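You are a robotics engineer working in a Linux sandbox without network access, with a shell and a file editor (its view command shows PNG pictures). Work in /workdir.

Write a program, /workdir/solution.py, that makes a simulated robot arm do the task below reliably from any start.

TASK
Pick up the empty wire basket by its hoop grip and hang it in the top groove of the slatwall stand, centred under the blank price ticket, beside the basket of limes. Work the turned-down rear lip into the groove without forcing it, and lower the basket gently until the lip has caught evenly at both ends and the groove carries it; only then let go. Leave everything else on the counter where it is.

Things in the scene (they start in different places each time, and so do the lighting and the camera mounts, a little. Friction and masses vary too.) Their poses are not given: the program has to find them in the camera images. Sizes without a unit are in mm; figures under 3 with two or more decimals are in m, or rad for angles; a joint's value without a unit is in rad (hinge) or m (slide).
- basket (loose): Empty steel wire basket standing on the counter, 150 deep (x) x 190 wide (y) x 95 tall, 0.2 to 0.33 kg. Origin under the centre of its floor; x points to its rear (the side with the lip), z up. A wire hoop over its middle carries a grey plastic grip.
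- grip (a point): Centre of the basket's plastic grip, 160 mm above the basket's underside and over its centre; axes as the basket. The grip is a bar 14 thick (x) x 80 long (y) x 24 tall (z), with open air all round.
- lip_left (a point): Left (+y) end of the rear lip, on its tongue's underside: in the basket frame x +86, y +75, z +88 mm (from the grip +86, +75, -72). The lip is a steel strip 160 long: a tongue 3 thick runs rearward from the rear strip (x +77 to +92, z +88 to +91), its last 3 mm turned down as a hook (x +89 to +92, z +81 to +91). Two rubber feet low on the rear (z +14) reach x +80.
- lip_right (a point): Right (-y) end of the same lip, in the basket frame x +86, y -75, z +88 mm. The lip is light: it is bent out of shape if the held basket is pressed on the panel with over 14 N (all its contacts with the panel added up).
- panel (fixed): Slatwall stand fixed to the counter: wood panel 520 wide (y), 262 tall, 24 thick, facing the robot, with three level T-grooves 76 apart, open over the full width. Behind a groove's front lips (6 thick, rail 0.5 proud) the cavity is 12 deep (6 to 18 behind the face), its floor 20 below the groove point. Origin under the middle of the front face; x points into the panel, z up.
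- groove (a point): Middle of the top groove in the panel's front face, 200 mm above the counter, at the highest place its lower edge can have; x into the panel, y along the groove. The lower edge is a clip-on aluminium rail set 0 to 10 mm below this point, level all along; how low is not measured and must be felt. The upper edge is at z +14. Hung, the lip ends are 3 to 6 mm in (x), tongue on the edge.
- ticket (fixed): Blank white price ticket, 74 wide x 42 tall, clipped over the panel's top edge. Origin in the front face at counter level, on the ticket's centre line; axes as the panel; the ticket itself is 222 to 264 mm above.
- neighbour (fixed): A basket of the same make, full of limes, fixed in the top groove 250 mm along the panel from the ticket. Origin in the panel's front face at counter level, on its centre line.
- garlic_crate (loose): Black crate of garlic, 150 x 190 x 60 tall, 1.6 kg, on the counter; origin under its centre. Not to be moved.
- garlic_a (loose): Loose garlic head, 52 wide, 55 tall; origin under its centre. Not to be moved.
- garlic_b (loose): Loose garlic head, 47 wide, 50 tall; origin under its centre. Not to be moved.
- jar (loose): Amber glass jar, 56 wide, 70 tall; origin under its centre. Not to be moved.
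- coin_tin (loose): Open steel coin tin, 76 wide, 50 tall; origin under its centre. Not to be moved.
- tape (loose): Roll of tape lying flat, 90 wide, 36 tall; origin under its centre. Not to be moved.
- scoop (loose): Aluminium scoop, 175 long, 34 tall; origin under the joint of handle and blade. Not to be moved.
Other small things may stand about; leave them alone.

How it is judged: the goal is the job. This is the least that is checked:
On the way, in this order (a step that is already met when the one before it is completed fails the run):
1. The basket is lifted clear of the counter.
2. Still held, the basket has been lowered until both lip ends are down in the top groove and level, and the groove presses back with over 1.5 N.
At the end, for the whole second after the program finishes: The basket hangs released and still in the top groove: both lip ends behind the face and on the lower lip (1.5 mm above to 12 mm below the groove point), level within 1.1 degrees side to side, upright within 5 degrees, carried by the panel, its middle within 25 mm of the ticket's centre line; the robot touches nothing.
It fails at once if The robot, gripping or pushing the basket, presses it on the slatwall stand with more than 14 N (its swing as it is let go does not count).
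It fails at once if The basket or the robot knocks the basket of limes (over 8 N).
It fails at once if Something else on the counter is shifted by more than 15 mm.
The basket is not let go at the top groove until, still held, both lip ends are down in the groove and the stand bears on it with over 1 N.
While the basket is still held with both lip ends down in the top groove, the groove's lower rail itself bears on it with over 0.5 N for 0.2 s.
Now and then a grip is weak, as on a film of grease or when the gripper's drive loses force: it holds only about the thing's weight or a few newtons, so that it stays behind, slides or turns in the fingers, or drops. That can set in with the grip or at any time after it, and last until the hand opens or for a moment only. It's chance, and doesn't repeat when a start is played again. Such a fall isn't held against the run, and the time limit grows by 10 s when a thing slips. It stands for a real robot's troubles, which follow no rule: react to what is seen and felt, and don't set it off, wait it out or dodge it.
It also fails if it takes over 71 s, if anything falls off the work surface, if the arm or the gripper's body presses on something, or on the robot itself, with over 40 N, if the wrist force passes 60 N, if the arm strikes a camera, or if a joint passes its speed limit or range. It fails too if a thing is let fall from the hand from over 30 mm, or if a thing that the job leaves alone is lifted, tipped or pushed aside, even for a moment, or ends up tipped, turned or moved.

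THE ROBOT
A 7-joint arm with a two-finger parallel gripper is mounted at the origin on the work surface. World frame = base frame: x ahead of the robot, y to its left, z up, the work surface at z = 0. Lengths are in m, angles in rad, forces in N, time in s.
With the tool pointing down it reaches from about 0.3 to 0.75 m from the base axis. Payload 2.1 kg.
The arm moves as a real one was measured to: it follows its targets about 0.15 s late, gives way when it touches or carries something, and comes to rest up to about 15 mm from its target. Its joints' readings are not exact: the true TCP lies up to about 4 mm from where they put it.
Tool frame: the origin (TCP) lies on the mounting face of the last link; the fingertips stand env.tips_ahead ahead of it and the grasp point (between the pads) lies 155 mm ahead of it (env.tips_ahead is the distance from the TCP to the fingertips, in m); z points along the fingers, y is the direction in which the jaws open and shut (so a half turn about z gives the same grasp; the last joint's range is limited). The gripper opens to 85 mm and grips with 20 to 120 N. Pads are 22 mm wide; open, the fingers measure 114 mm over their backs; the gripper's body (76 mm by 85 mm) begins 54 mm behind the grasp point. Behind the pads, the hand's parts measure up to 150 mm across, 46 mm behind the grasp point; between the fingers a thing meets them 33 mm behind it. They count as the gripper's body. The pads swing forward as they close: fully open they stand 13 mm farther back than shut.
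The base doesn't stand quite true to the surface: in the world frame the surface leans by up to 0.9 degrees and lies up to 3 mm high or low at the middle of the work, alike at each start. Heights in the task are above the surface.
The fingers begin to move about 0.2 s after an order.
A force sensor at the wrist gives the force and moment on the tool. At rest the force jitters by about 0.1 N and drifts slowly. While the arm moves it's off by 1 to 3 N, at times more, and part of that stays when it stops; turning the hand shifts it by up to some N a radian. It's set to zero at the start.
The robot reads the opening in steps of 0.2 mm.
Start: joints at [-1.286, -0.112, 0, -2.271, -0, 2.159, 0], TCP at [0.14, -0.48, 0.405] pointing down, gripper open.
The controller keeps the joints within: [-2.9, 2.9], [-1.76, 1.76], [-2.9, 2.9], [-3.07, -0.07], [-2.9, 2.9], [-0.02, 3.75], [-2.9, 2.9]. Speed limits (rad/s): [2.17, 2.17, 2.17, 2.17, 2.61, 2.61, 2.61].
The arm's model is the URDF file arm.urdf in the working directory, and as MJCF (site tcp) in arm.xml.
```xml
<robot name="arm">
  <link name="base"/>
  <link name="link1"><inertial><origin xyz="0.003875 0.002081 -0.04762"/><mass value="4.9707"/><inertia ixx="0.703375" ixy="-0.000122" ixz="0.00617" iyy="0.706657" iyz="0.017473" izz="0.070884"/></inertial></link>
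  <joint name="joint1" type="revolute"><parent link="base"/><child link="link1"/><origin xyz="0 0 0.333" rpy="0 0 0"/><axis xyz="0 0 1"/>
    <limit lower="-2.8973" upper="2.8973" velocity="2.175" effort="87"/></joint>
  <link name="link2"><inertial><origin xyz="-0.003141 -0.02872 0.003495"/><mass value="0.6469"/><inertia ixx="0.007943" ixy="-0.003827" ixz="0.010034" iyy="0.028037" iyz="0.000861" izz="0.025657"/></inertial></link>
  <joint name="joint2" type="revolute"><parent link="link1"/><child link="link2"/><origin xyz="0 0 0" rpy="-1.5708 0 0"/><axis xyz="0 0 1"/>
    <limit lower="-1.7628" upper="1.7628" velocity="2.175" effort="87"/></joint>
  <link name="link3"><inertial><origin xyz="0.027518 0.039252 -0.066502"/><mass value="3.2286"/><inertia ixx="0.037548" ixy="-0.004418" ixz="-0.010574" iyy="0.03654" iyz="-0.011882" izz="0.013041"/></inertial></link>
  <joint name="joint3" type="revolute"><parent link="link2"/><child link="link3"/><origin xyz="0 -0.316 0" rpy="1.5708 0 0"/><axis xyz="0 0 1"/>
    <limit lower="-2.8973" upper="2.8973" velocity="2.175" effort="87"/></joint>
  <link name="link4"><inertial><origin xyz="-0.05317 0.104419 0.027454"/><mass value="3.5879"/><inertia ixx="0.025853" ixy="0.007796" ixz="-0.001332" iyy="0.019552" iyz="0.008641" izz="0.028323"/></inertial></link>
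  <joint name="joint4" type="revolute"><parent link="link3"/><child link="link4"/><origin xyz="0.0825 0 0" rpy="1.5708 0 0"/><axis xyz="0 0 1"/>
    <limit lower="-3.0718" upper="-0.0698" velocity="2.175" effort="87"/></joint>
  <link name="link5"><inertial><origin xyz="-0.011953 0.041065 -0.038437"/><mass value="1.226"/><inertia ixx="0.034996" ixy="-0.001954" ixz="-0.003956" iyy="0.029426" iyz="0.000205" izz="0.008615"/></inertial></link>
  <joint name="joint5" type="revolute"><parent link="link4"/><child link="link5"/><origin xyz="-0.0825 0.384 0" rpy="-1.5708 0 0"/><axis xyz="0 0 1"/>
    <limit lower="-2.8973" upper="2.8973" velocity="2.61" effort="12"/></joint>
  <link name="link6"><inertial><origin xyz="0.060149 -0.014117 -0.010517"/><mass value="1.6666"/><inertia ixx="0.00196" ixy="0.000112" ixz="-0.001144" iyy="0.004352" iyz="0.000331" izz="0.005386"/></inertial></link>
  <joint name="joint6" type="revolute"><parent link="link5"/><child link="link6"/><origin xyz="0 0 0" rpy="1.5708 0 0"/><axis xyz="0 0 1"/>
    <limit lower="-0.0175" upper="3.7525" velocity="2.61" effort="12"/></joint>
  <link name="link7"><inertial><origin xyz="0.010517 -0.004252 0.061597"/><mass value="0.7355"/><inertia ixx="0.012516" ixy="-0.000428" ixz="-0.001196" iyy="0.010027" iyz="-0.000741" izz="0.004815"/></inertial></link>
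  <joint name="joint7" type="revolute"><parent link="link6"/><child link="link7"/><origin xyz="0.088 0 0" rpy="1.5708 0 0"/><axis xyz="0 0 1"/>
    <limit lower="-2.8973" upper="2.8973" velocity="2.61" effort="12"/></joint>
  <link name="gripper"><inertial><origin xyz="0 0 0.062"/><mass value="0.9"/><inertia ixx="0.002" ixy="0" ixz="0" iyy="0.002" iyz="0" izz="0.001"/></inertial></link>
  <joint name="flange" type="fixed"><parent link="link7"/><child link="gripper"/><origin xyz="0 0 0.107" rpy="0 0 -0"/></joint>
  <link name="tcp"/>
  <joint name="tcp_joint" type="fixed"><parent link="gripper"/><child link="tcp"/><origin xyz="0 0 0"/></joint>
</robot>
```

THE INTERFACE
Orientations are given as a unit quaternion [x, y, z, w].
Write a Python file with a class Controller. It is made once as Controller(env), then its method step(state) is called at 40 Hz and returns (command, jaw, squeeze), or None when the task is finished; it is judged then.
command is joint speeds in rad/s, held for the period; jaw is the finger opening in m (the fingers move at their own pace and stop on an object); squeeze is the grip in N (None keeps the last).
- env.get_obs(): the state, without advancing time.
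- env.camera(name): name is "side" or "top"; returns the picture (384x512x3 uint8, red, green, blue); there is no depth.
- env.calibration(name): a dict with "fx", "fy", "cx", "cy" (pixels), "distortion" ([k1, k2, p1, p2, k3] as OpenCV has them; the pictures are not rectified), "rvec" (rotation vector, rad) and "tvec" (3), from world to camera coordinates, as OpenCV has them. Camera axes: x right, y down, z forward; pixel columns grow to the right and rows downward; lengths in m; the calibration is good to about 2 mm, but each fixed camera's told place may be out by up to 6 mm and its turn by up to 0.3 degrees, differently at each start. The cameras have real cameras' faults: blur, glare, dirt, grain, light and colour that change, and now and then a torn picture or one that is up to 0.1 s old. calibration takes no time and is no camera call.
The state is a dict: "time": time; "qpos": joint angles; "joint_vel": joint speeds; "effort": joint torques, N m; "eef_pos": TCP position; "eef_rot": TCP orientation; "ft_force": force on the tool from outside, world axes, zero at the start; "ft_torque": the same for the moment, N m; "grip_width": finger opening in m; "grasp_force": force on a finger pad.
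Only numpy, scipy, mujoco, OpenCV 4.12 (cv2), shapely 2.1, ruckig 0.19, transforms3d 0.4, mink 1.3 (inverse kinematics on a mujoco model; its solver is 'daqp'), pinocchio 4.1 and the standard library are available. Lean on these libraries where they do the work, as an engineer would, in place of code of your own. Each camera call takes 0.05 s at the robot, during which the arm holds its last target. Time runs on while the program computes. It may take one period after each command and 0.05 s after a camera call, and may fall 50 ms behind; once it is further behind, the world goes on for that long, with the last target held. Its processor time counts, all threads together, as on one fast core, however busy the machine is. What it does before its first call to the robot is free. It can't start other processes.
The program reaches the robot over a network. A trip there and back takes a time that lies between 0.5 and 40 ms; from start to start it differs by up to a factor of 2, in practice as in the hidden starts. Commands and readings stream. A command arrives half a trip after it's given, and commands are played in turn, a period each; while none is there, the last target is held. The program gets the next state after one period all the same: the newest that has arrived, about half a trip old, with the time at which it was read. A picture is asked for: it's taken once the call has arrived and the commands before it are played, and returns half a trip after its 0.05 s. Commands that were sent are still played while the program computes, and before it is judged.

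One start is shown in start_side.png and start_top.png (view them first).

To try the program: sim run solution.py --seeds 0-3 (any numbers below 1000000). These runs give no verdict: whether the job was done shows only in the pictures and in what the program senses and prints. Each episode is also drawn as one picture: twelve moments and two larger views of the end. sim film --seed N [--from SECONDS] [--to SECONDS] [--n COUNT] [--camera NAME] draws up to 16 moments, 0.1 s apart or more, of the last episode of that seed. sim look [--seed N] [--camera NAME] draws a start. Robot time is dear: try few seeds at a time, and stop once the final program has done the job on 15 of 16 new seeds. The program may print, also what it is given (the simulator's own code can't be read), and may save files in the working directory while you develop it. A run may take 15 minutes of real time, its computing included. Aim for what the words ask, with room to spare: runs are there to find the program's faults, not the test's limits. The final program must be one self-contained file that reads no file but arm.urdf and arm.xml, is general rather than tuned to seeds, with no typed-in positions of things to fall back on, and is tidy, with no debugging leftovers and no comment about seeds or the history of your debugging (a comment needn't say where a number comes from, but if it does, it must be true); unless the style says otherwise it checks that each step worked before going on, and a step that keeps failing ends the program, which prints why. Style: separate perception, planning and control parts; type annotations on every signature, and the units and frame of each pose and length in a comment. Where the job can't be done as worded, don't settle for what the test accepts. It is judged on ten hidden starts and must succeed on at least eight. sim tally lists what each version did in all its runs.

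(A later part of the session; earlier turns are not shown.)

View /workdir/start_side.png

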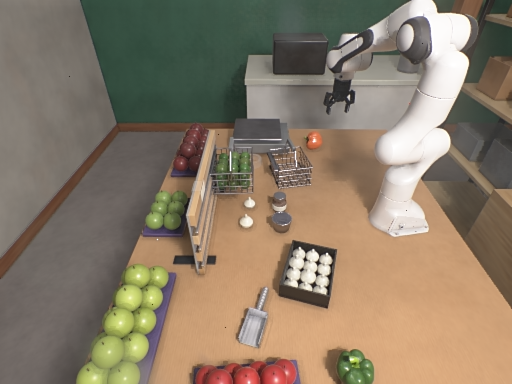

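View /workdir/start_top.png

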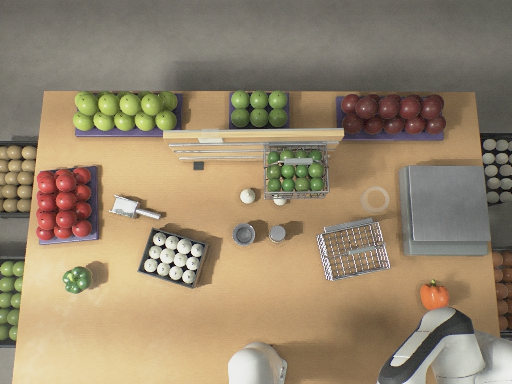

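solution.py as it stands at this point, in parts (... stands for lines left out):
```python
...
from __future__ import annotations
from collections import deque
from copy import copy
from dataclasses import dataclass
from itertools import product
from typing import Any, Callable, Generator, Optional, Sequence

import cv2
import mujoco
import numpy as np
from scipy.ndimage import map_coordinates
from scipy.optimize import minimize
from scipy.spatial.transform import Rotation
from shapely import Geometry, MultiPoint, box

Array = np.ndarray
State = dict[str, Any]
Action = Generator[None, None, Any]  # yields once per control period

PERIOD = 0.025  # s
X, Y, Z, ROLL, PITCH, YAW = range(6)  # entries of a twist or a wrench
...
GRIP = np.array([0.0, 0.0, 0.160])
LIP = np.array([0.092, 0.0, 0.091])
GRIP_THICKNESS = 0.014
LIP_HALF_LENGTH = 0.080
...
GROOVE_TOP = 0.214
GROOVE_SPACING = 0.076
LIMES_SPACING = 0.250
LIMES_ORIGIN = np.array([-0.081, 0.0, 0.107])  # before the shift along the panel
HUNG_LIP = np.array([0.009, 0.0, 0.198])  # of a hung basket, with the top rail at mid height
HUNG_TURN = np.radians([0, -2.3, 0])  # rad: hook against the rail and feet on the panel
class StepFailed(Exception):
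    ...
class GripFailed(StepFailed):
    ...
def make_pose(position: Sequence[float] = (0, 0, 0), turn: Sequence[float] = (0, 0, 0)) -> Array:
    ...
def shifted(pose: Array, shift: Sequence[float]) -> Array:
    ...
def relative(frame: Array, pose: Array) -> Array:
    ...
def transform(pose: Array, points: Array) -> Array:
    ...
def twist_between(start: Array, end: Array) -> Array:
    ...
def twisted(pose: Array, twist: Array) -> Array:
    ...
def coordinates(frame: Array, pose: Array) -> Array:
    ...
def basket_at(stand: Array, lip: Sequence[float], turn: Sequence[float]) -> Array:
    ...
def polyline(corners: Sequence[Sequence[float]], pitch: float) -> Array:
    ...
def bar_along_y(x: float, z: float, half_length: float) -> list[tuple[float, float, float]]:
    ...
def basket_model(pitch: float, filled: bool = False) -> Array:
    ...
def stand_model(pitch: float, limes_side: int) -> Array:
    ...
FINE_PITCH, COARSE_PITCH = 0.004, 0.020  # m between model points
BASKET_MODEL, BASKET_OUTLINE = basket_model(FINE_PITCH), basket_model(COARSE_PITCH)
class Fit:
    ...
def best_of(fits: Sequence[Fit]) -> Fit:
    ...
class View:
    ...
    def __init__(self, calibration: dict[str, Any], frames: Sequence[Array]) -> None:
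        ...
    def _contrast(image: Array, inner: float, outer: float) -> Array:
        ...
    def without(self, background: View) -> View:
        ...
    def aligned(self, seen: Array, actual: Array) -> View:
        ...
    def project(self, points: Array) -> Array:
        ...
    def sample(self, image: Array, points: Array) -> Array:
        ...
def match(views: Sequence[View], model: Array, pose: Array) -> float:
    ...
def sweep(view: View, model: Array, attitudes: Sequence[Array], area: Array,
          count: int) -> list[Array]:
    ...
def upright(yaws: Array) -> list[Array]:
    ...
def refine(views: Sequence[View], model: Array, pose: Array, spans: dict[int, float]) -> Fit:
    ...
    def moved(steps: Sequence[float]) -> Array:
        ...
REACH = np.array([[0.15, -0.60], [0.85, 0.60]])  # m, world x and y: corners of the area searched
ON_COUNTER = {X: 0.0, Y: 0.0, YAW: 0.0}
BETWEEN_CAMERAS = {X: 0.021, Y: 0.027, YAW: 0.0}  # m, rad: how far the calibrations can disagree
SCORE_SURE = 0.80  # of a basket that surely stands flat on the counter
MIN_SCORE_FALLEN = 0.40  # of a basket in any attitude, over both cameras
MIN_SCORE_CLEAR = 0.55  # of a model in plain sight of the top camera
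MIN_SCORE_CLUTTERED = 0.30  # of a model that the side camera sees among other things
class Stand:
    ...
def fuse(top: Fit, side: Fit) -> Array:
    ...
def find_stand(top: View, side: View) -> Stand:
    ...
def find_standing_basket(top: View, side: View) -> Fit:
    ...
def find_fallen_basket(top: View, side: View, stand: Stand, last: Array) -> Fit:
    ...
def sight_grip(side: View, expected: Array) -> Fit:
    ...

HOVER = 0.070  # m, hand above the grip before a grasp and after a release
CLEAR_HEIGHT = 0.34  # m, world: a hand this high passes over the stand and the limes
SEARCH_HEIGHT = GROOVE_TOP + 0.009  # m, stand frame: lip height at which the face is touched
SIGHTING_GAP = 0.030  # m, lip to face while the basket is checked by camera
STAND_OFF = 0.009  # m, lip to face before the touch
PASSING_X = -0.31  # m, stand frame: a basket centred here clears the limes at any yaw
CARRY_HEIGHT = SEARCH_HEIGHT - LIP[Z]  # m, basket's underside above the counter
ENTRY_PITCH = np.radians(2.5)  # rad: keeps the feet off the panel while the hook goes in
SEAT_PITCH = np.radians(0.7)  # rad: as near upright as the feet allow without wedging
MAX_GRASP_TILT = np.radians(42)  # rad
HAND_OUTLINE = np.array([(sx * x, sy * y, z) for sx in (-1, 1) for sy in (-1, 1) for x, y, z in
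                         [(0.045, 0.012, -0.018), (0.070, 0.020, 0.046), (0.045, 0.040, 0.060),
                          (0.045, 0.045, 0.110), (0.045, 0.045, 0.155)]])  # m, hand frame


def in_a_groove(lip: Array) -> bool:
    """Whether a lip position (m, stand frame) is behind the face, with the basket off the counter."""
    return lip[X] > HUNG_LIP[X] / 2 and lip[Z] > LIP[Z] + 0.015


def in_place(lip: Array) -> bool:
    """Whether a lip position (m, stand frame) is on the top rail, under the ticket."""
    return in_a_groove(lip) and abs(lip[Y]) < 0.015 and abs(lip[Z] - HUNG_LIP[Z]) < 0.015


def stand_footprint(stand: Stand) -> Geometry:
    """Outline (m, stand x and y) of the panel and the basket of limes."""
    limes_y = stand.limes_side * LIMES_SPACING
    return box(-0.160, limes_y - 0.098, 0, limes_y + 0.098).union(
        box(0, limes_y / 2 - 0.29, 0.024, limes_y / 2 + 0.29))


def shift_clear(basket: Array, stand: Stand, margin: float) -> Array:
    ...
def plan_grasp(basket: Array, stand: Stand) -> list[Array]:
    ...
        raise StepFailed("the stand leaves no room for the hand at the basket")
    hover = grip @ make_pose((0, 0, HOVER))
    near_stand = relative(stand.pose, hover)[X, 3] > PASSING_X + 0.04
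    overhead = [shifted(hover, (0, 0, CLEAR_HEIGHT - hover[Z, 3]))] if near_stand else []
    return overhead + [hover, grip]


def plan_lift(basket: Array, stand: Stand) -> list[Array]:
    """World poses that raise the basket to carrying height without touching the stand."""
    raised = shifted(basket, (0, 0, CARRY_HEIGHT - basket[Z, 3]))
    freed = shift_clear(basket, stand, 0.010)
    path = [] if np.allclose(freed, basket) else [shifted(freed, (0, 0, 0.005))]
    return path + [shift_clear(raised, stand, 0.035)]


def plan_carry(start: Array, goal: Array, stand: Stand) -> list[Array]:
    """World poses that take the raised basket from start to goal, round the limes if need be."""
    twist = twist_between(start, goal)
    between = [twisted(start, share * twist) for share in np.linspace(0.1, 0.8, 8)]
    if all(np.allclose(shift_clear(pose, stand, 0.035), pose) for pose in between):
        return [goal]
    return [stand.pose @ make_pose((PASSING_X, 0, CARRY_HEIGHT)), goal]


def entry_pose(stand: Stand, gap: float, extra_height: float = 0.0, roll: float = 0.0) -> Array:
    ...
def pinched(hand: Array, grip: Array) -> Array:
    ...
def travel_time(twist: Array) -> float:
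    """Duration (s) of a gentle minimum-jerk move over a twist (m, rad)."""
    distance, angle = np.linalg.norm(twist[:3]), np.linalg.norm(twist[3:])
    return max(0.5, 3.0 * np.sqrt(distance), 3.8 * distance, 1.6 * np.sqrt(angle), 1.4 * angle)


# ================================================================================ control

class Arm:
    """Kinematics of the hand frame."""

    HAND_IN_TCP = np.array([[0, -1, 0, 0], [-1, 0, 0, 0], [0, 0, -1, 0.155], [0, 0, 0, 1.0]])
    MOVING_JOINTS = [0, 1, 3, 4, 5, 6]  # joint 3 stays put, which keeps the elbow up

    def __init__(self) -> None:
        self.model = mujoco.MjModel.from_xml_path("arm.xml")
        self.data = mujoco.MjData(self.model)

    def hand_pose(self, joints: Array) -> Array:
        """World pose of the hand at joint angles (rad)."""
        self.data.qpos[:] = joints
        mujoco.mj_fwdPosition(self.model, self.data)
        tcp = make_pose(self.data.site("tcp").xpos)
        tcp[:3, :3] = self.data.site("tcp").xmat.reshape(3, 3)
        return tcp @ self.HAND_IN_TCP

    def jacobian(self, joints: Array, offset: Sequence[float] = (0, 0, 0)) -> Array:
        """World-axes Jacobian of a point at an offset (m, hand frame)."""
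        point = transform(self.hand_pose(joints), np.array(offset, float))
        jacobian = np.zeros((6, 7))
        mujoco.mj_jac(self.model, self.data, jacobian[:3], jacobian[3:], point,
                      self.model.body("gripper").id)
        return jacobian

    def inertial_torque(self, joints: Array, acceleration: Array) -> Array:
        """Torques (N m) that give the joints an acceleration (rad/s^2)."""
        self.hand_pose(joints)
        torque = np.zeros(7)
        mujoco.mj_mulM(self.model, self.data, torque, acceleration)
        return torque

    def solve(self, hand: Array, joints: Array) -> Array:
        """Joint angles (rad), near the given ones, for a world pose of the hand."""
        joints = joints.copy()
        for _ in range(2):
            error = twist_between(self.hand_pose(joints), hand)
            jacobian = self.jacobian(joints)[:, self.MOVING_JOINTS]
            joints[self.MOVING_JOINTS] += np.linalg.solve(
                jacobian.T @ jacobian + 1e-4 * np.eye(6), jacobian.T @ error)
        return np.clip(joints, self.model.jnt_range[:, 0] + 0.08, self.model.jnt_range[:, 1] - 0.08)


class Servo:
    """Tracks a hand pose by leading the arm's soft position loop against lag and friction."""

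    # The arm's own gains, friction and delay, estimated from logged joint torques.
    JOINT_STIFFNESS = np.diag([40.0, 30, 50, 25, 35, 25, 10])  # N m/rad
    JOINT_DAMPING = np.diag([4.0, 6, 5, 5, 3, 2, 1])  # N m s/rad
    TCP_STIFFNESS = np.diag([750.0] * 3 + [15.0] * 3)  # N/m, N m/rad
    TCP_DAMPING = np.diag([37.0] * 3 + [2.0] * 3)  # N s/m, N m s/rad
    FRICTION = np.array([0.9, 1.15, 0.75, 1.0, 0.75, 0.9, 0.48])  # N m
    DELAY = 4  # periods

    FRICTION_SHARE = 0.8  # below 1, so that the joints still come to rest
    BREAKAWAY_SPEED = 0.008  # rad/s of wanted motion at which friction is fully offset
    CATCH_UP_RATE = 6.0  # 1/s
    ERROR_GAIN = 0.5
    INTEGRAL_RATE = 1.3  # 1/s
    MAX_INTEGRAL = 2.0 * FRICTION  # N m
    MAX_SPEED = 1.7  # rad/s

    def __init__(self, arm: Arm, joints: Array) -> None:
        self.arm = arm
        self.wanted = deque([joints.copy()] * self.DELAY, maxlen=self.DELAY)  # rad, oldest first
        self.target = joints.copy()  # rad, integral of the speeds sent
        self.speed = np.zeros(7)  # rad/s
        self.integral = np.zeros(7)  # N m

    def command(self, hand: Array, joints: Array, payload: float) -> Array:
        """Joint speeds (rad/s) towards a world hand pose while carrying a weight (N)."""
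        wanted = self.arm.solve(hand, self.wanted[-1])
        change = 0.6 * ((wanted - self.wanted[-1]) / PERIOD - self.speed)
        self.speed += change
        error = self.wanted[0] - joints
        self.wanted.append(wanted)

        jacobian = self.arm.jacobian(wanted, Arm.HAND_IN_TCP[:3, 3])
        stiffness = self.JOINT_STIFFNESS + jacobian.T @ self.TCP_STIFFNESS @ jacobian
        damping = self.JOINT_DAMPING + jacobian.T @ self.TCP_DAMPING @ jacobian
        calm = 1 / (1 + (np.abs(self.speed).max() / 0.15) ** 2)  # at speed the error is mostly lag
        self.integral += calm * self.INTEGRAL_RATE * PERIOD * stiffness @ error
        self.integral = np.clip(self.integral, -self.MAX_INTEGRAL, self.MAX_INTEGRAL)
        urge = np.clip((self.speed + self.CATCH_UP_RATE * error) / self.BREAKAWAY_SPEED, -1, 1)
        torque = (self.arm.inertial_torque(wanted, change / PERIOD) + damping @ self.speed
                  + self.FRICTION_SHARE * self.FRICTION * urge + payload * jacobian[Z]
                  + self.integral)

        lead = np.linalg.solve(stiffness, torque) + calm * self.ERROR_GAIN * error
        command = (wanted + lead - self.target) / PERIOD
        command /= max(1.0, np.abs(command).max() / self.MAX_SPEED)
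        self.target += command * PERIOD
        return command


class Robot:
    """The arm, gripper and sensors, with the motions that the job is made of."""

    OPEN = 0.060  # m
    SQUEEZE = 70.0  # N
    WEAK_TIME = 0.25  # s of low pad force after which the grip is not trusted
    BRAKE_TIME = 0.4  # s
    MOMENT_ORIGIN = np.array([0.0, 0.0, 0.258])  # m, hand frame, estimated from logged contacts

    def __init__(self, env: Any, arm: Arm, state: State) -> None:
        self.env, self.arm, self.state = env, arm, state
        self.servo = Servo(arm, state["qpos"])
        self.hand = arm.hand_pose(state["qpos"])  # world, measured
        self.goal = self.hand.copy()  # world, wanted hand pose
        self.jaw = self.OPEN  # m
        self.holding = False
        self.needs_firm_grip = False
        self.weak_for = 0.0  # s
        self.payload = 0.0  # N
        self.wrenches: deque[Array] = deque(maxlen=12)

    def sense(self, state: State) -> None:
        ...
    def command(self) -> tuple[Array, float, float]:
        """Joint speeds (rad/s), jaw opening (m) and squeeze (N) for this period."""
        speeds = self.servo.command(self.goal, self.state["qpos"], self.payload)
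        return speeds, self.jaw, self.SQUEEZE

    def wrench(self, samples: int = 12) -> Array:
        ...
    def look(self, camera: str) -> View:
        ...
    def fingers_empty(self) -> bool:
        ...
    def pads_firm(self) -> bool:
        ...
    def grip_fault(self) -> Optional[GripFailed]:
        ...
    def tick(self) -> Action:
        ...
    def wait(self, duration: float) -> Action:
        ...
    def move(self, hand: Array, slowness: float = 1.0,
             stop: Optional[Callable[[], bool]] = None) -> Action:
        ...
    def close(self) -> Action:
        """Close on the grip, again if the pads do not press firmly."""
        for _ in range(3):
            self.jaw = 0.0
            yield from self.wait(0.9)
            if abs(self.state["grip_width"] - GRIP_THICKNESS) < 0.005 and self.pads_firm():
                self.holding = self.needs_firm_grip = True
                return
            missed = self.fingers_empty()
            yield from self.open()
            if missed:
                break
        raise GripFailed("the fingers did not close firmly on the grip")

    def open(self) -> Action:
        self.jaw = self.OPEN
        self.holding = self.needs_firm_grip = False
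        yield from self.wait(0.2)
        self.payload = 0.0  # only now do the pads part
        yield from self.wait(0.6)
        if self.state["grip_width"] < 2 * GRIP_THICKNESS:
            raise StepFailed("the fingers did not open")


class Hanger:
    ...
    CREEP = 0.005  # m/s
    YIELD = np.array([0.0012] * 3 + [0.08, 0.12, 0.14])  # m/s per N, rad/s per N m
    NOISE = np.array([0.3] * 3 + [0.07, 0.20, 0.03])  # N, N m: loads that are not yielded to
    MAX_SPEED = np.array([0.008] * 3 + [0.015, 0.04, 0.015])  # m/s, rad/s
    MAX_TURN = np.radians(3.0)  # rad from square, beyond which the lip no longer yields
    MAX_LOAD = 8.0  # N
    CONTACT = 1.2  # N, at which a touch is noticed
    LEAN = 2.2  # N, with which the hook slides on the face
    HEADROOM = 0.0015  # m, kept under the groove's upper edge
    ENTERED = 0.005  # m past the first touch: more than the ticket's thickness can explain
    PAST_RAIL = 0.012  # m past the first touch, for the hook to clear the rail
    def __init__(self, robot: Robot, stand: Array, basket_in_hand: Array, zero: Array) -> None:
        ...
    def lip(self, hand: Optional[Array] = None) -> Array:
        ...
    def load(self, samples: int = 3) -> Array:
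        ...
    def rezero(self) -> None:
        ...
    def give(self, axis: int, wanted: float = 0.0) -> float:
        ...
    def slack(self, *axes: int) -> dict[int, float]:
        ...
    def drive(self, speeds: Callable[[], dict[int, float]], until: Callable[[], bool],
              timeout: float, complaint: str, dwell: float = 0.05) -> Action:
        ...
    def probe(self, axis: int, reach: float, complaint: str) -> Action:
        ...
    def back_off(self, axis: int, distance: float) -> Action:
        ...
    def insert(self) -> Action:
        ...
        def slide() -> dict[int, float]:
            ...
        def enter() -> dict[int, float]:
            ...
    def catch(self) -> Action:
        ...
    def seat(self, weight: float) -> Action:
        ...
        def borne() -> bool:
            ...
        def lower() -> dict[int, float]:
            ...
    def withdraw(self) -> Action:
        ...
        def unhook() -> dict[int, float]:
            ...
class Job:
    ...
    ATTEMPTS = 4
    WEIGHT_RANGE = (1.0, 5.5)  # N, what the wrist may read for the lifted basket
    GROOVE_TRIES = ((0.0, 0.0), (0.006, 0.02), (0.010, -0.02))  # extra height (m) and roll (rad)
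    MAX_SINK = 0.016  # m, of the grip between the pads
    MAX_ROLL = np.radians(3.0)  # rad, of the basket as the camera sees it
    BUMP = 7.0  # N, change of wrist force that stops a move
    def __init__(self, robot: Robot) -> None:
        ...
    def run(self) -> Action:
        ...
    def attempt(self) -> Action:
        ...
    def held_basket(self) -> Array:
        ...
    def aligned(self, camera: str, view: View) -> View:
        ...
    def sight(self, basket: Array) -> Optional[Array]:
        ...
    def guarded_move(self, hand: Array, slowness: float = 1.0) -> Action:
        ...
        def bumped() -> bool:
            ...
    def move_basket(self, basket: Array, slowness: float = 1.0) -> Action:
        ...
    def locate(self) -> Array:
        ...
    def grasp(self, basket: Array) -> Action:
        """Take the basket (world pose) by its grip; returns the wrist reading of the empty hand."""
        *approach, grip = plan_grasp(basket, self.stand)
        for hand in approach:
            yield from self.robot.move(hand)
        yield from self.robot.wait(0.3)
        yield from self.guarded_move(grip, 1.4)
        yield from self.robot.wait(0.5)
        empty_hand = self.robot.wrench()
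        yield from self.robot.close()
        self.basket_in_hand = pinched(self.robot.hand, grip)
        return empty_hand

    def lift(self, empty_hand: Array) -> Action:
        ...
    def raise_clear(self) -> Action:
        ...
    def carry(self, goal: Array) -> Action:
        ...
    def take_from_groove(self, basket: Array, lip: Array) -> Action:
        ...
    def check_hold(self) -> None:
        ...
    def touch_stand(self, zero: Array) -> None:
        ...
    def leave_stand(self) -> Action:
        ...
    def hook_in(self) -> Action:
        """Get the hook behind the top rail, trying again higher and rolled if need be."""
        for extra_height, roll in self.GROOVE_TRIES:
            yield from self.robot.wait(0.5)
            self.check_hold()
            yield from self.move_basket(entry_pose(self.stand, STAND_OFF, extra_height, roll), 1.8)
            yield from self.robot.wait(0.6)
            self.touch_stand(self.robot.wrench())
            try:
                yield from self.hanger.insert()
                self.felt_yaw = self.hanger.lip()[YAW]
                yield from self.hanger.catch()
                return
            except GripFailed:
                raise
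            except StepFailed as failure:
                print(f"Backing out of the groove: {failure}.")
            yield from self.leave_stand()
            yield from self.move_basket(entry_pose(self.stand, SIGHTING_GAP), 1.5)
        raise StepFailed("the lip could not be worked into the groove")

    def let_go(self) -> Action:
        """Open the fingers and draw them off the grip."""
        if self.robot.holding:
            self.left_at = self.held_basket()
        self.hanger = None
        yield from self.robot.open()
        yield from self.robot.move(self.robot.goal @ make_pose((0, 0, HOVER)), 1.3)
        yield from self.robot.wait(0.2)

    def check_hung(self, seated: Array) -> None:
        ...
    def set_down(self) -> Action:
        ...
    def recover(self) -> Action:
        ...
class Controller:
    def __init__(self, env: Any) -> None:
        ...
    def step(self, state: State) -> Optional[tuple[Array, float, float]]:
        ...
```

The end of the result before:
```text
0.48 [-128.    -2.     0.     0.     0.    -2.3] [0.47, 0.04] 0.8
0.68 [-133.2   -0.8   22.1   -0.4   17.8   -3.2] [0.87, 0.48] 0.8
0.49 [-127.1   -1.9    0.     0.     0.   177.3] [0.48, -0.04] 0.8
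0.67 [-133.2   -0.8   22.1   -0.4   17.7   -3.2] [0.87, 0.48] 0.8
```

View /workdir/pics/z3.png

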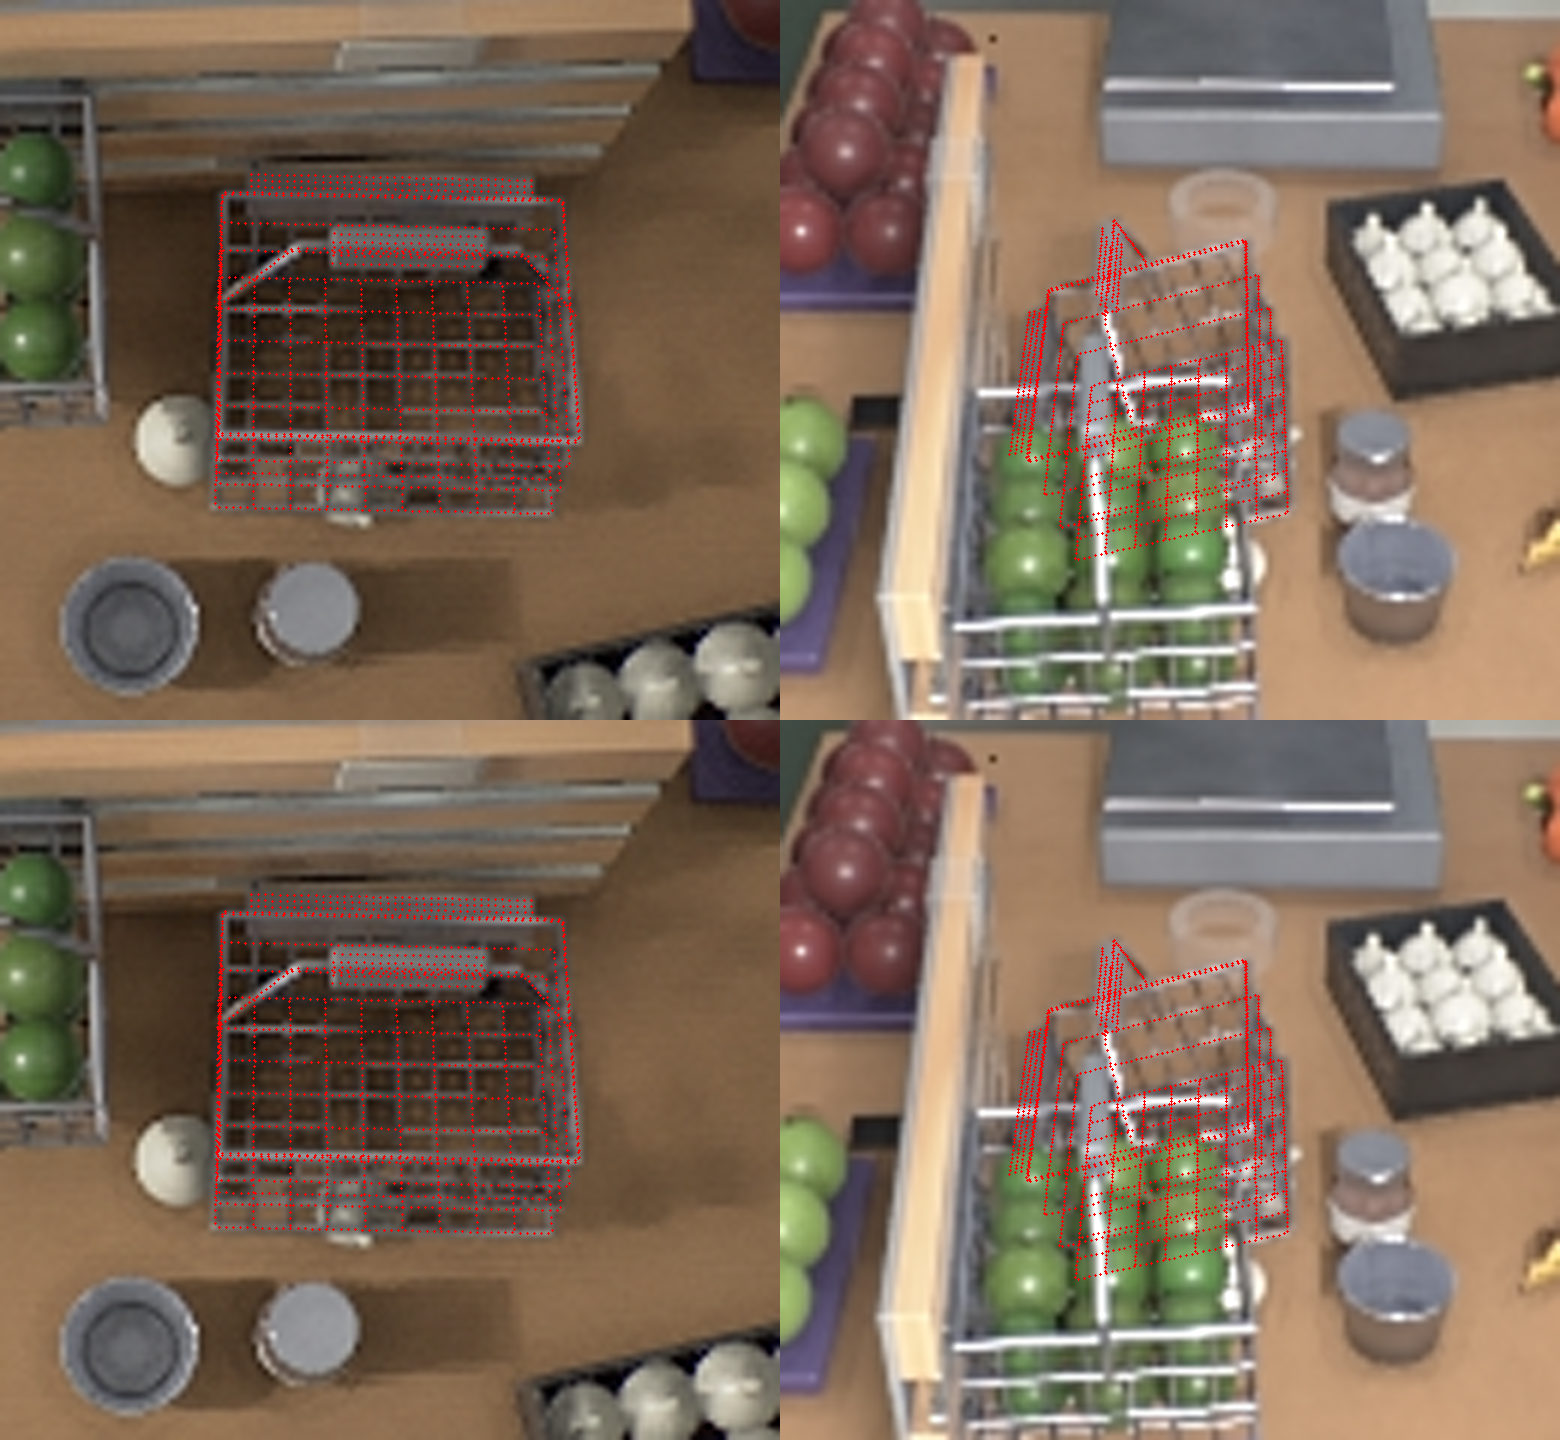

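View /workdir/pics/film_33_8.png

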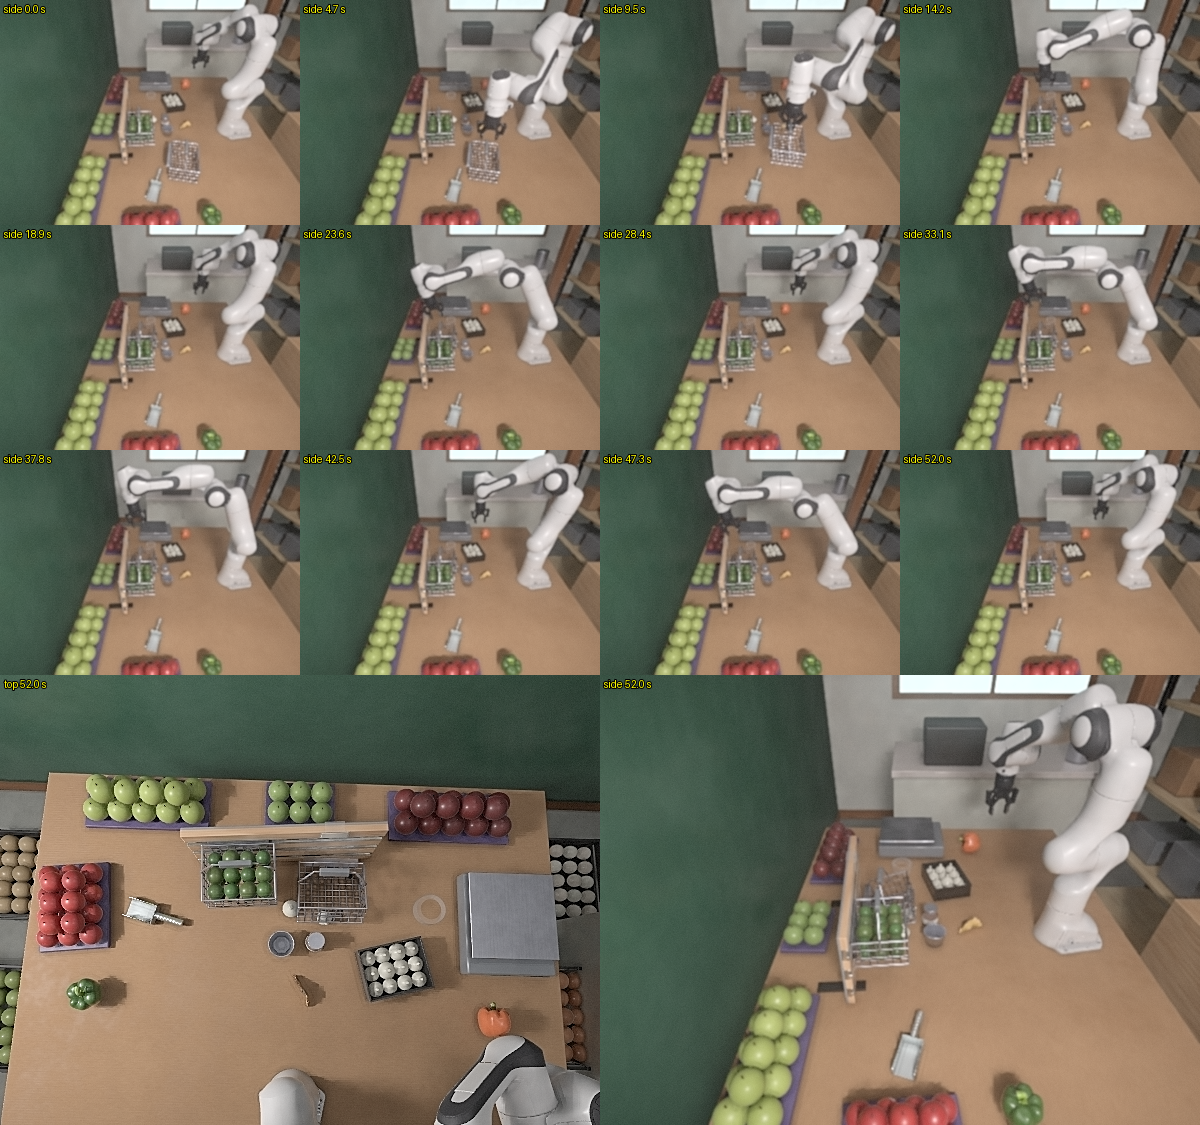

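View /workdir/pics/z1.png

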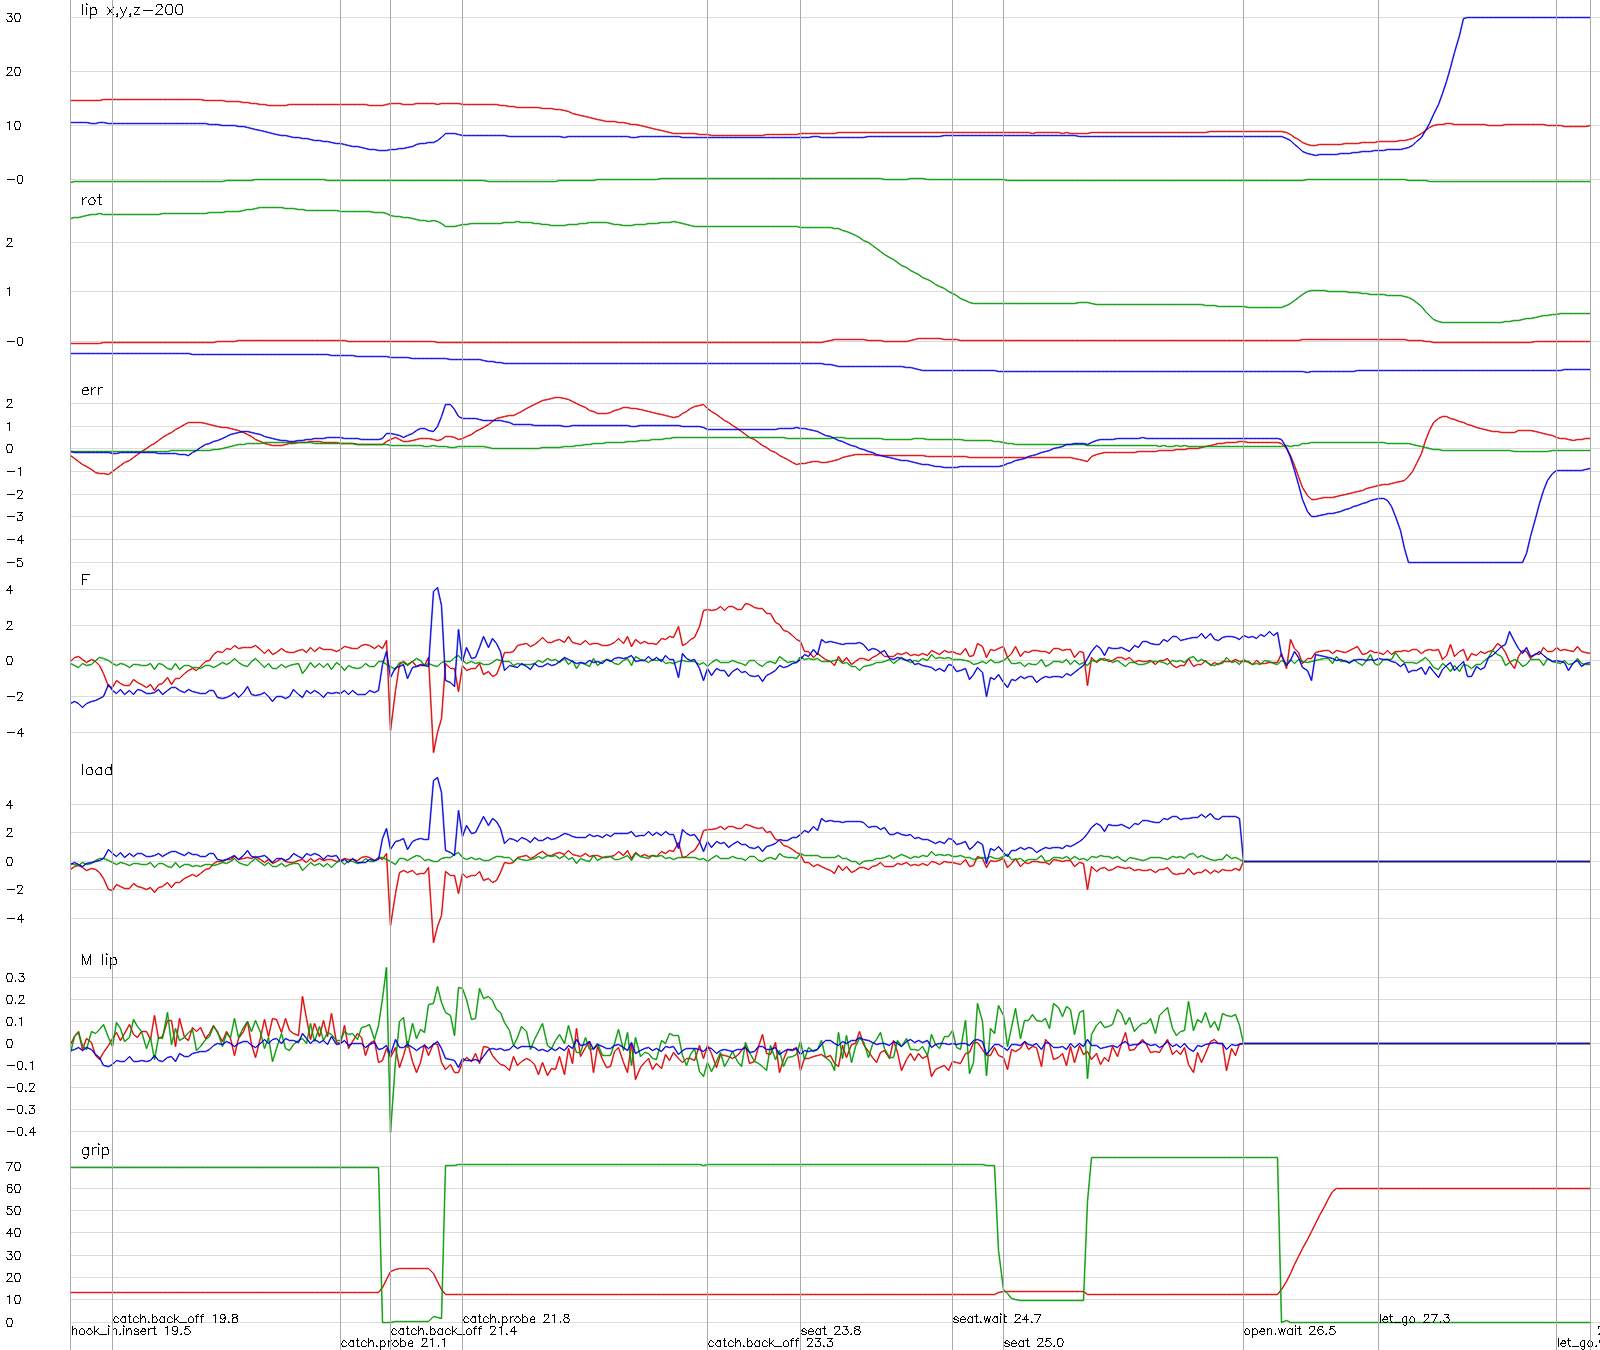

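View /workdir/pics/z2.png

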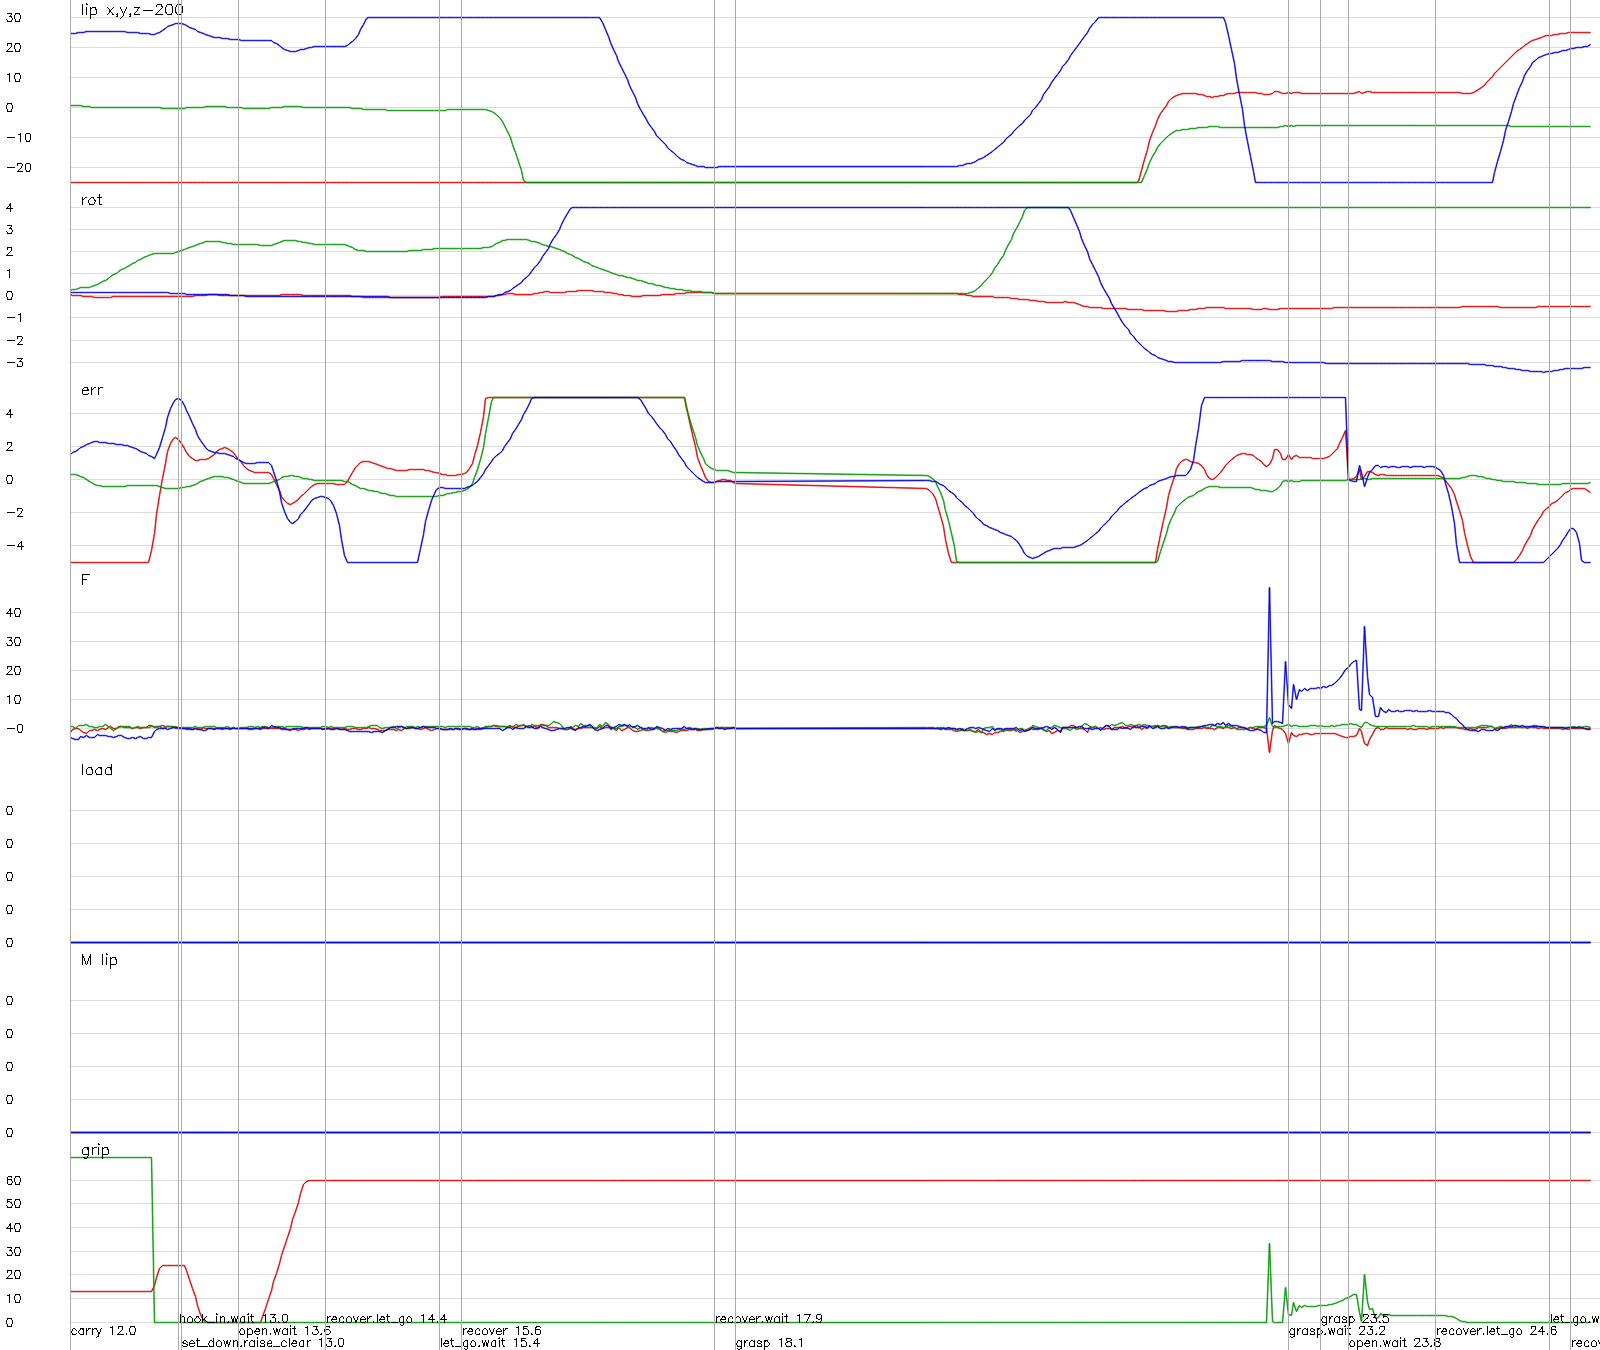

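```bash
cd /workdir; python3 - <<'E'
s=open('solution.py').read()
def rep(a,b):
    global s
    assert s.count(a)==1,(s.count(a),a)
    s=s.replace(a,b)
def between(a,b,new):
    global s
    i=s.index(a);j=s.index(b,i);s=s[:i]+new+s[j:]
between("HAND_OUTLINE =","def in_a_groove",'''WIDE_JAW, NARROW_JAW = 0.060, 0.040  # m, opening in the open and beside the stand
HAND_OUTLINE = np.array([(sx * x, sy * y, z) for sx in (-1, 1) for sy in (-1, 1) for x, y, z in
                         [(0.035, 0.012, -0.018), (0.069, 0.020, 0.046), (0.045, 0.040, 0.060),
                          (0.045, 0.045, 0.110)]])  # m, hand frame, at the narrow opening


@dataclass
class Grasp:
    approach: list[Array]  # world poses of the hand, the last one on the grip
    jaw: float  # m, opening on the way in


''')
between("def stand_footprint","def plan_lift",'''def clearance(stand: Stand, outline: Array, poses: Sequence[Array]) -> float:
    """Level distance (m) from the panel and limes to an outline (m) swept through world poses."""
    limes_y = stand.limes_side * LIMES_SPACING
    footprint = box(-0.160, limes_y - 0.098, 0, limes_y + 0.098).union(
        box(0, limes_y / 2 - 0.29, 0.024, limes_y / 2 + 0.29))  # m, stand x and y
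    points = np.vstack([transform(relative(stand.pose, pose), outline) for pose in poses])
    return multipoints(points[:, :2]).convex_hull.distance(footprint)


def shift_clear(basket: Array, stand: Stand, margin: float) -> Array:
    """The basket's world pose, drawn back until `margin` (m) clear of the panel and limes."""
    for back in np.arange(0, 0.4, 0.004):
        pose = shifted(basket, -back * stand.pose[:3, X])
        if clearance(stand, BASKET_OUTLINE, [pose]) >= margin:
            return pose
    raise StepFailed("the basket is behind the stand")


def plan_grasp(basket: Array, stand: Stand) -> Grasp:
    """A way to the grip of a basket (world pose), as square to it as the stand allows."""
    grip = basket @ make_pose(GRIP)
    if grip[Z, Z] < np.cos(MAX_GRASP_TILT):
        raise StepFailed("the basket has tipped too far to be picked up")
    hover = grip @ make_pose((0, 0, HOVER))
    if max(relative(stand.pose, hand)[X, 3] for hand in (hover, grip)) < OPEN_COUNTER_X:
        return Grasp([hover, grip], WIDE_JAW)
    for lean in np.radians(sorted(range(-12, 13), key=abs)):
        hand = grip @ make_pose(turn=(0, lean, 0))
        if lean and clearance(stand, BASKET_OUTLINE - GRIP, [hand]) < 0.002:
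            continue  # the pads would turn the basket into the stand
        hovers = [hand @ make_pose((0, 0, HOVER / 2))]
        if hand[Z, Z] > np.cos(np.radians(14)):
            hovers.append(shifted(hand, (0, 0, HOVER / 2)))
        for hover in hovers:
            if clearance(stand, HAND_OUTLINE, [hover, hand]) >= 0.007:
                overhead = shifted(hover, (0, 0, CLEAR_HEIGHT - hover[Z, 3]))
                return Grasp([overhead, hover, hand], NARROW_JAW)
    raise StepFailed("the stand leaves no room for the hand at the basket")


''')
rep("from shapely import Geometry, MultiPoint, box","from shapely import box, multipoints")
rep("CARRY_HEIGHT = SEARCH","OPEN_COUNTER_X = -0.25  # m, stand frame: a hand this far out clears the limes\nCARRY_HEIGHT = SEARCH")
between("    twist = twist_between(start, goal)\n","        return [goal]",'''    twist = twist_between(start, goal)
    poses = [twisted(start, share * twist) for share in np.linspace(0.05, 0.95, 19)]
    if all(clearance(stand, BASKET_OUTLINE, [pose]) >= SIGHTING_GAP for pose in poses):
''')
rep("    OPEN = 0.060  # m\n","");rep("self.jaw = self.OPEN  # m","self.opening = WIDE_JAW  # m, of the jaws while they hold nothing\n        self.shut = False")
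rep("return speeds, self.jaw, self.SQUEEZE","return speeds, 0.0 if self.shut else self.opening, self.SQUEEZE")
rep("            self.jaw = 0.0\n","            self.shut = True\n")
rep("""        self.jaw = self.OPEN
        self.holding =""","""        self.shut = self.holding =""")
between("        *approach, grip =","        yield from self.robot.wait(0.5)",'''        plan = plan_grasp(basket, self.stand)
        self.robot.opening = plan.jaw
        yield from self.robot.move(plan.approach[0])
        for hand in plan.approach[1:]:
            yield from self.robot.wait(0.3)
            yield from self.guarded_move(hand, 1.5)
''')
rep("pinched(self.robot.hand, grip)","pinched(self.robot.hand, basket @ make_pose(GRIP))")
rep("self.robot.goal @ make_pose((0, 0, HOVER)), 1.3","shifted(self.robot.goal, (0, 0, HOVER)), 1.3")
open('solution.py','w').write(s)
s=open('dev/inj.py').read()
rep("        out=super","        if MODE=='groove' and s.t0 and s.t0+.2<st['time']<s.t0+.3:st=dict(st,grip_width=0.)\n        out=super")
open('dev/inj.py','w').write(s)
E
for m in groove:3 drop:8; do (cat solution.py dev/wrap.py; echo "MODE='${m%:*}'"; cat dev/inj.py) > dev/fault.py; sim run dev/fault.py --seeds ${m#*:} | sed 's/(forces smoothed.*limit)//'; done
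```

```text
seed 3: ran (42.28 s, 2.37 s of it while the program computed)
  peaks : {'wrist_N': 5.93, 'joint_speed': 0.55}
  printed:
      sight 0.52 [ 0.7  0.  -1.8  0.   0.   0. ]
    inject 23.7667
    Attempt 1 failed at 24.0 s: the basket slipped out of the fingers.
      lip t:x,z  | 15.5: -2.5,222.8 | 22.4: 15.9,208.1 | 24.0: 14.7,203.0 
      seated 38.5 [  8.7   5.1 193.1  -0.   -0.1  -1.1] [-0.6  0.1  4.6  0.2  1.4  0. ] w 3.1
      sight 0.53 [ 0.7 -0.  -0.1 -0.  -0.   0. ]
    Done: the basket hangs in the top groove.
      log 0.013791 peak load 4.9 
seed 3 drawn, picture: /workdir/pics/film_34_3.png
1 run
seed 8: ran (53.27 s, 2.31 s of it while the program computed)
  peaks : {'wrist_N': 7.19, 'joint_speed': 0.68}
  printed:
    inject 12.6667
    Attempt 1 failed at 13.1 s: the grip went weak.
    While setting the basket down: the basket slipped out of the fingers.
      sight 0.61 [-5.5  0.   3.9  0.  -0.  -0. ]
      lip t:x,z  | 33.6: -4.6,222.6 | 39.3: 12.2,211.6 | 43.5: 11.0,194.4 | 45.4: 5.8,195.6 
      seated 49.5 [  7.4   0.1 193.9  -0.5   0.6   0.1] [-0.1 -0.3  3.9  0.1  0.   0.4] w 3.0
      sight 0.61 [-1.9  0.   2.8 -0.  -0.   0. ]
    Done: the basket hangs in the top groove.
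      log 0.023790 peak load 3.9 weak 12.9-13.7 n=32
seed 8 drawn, picture: /workdir/pics/film_35_8.png
1 run
```

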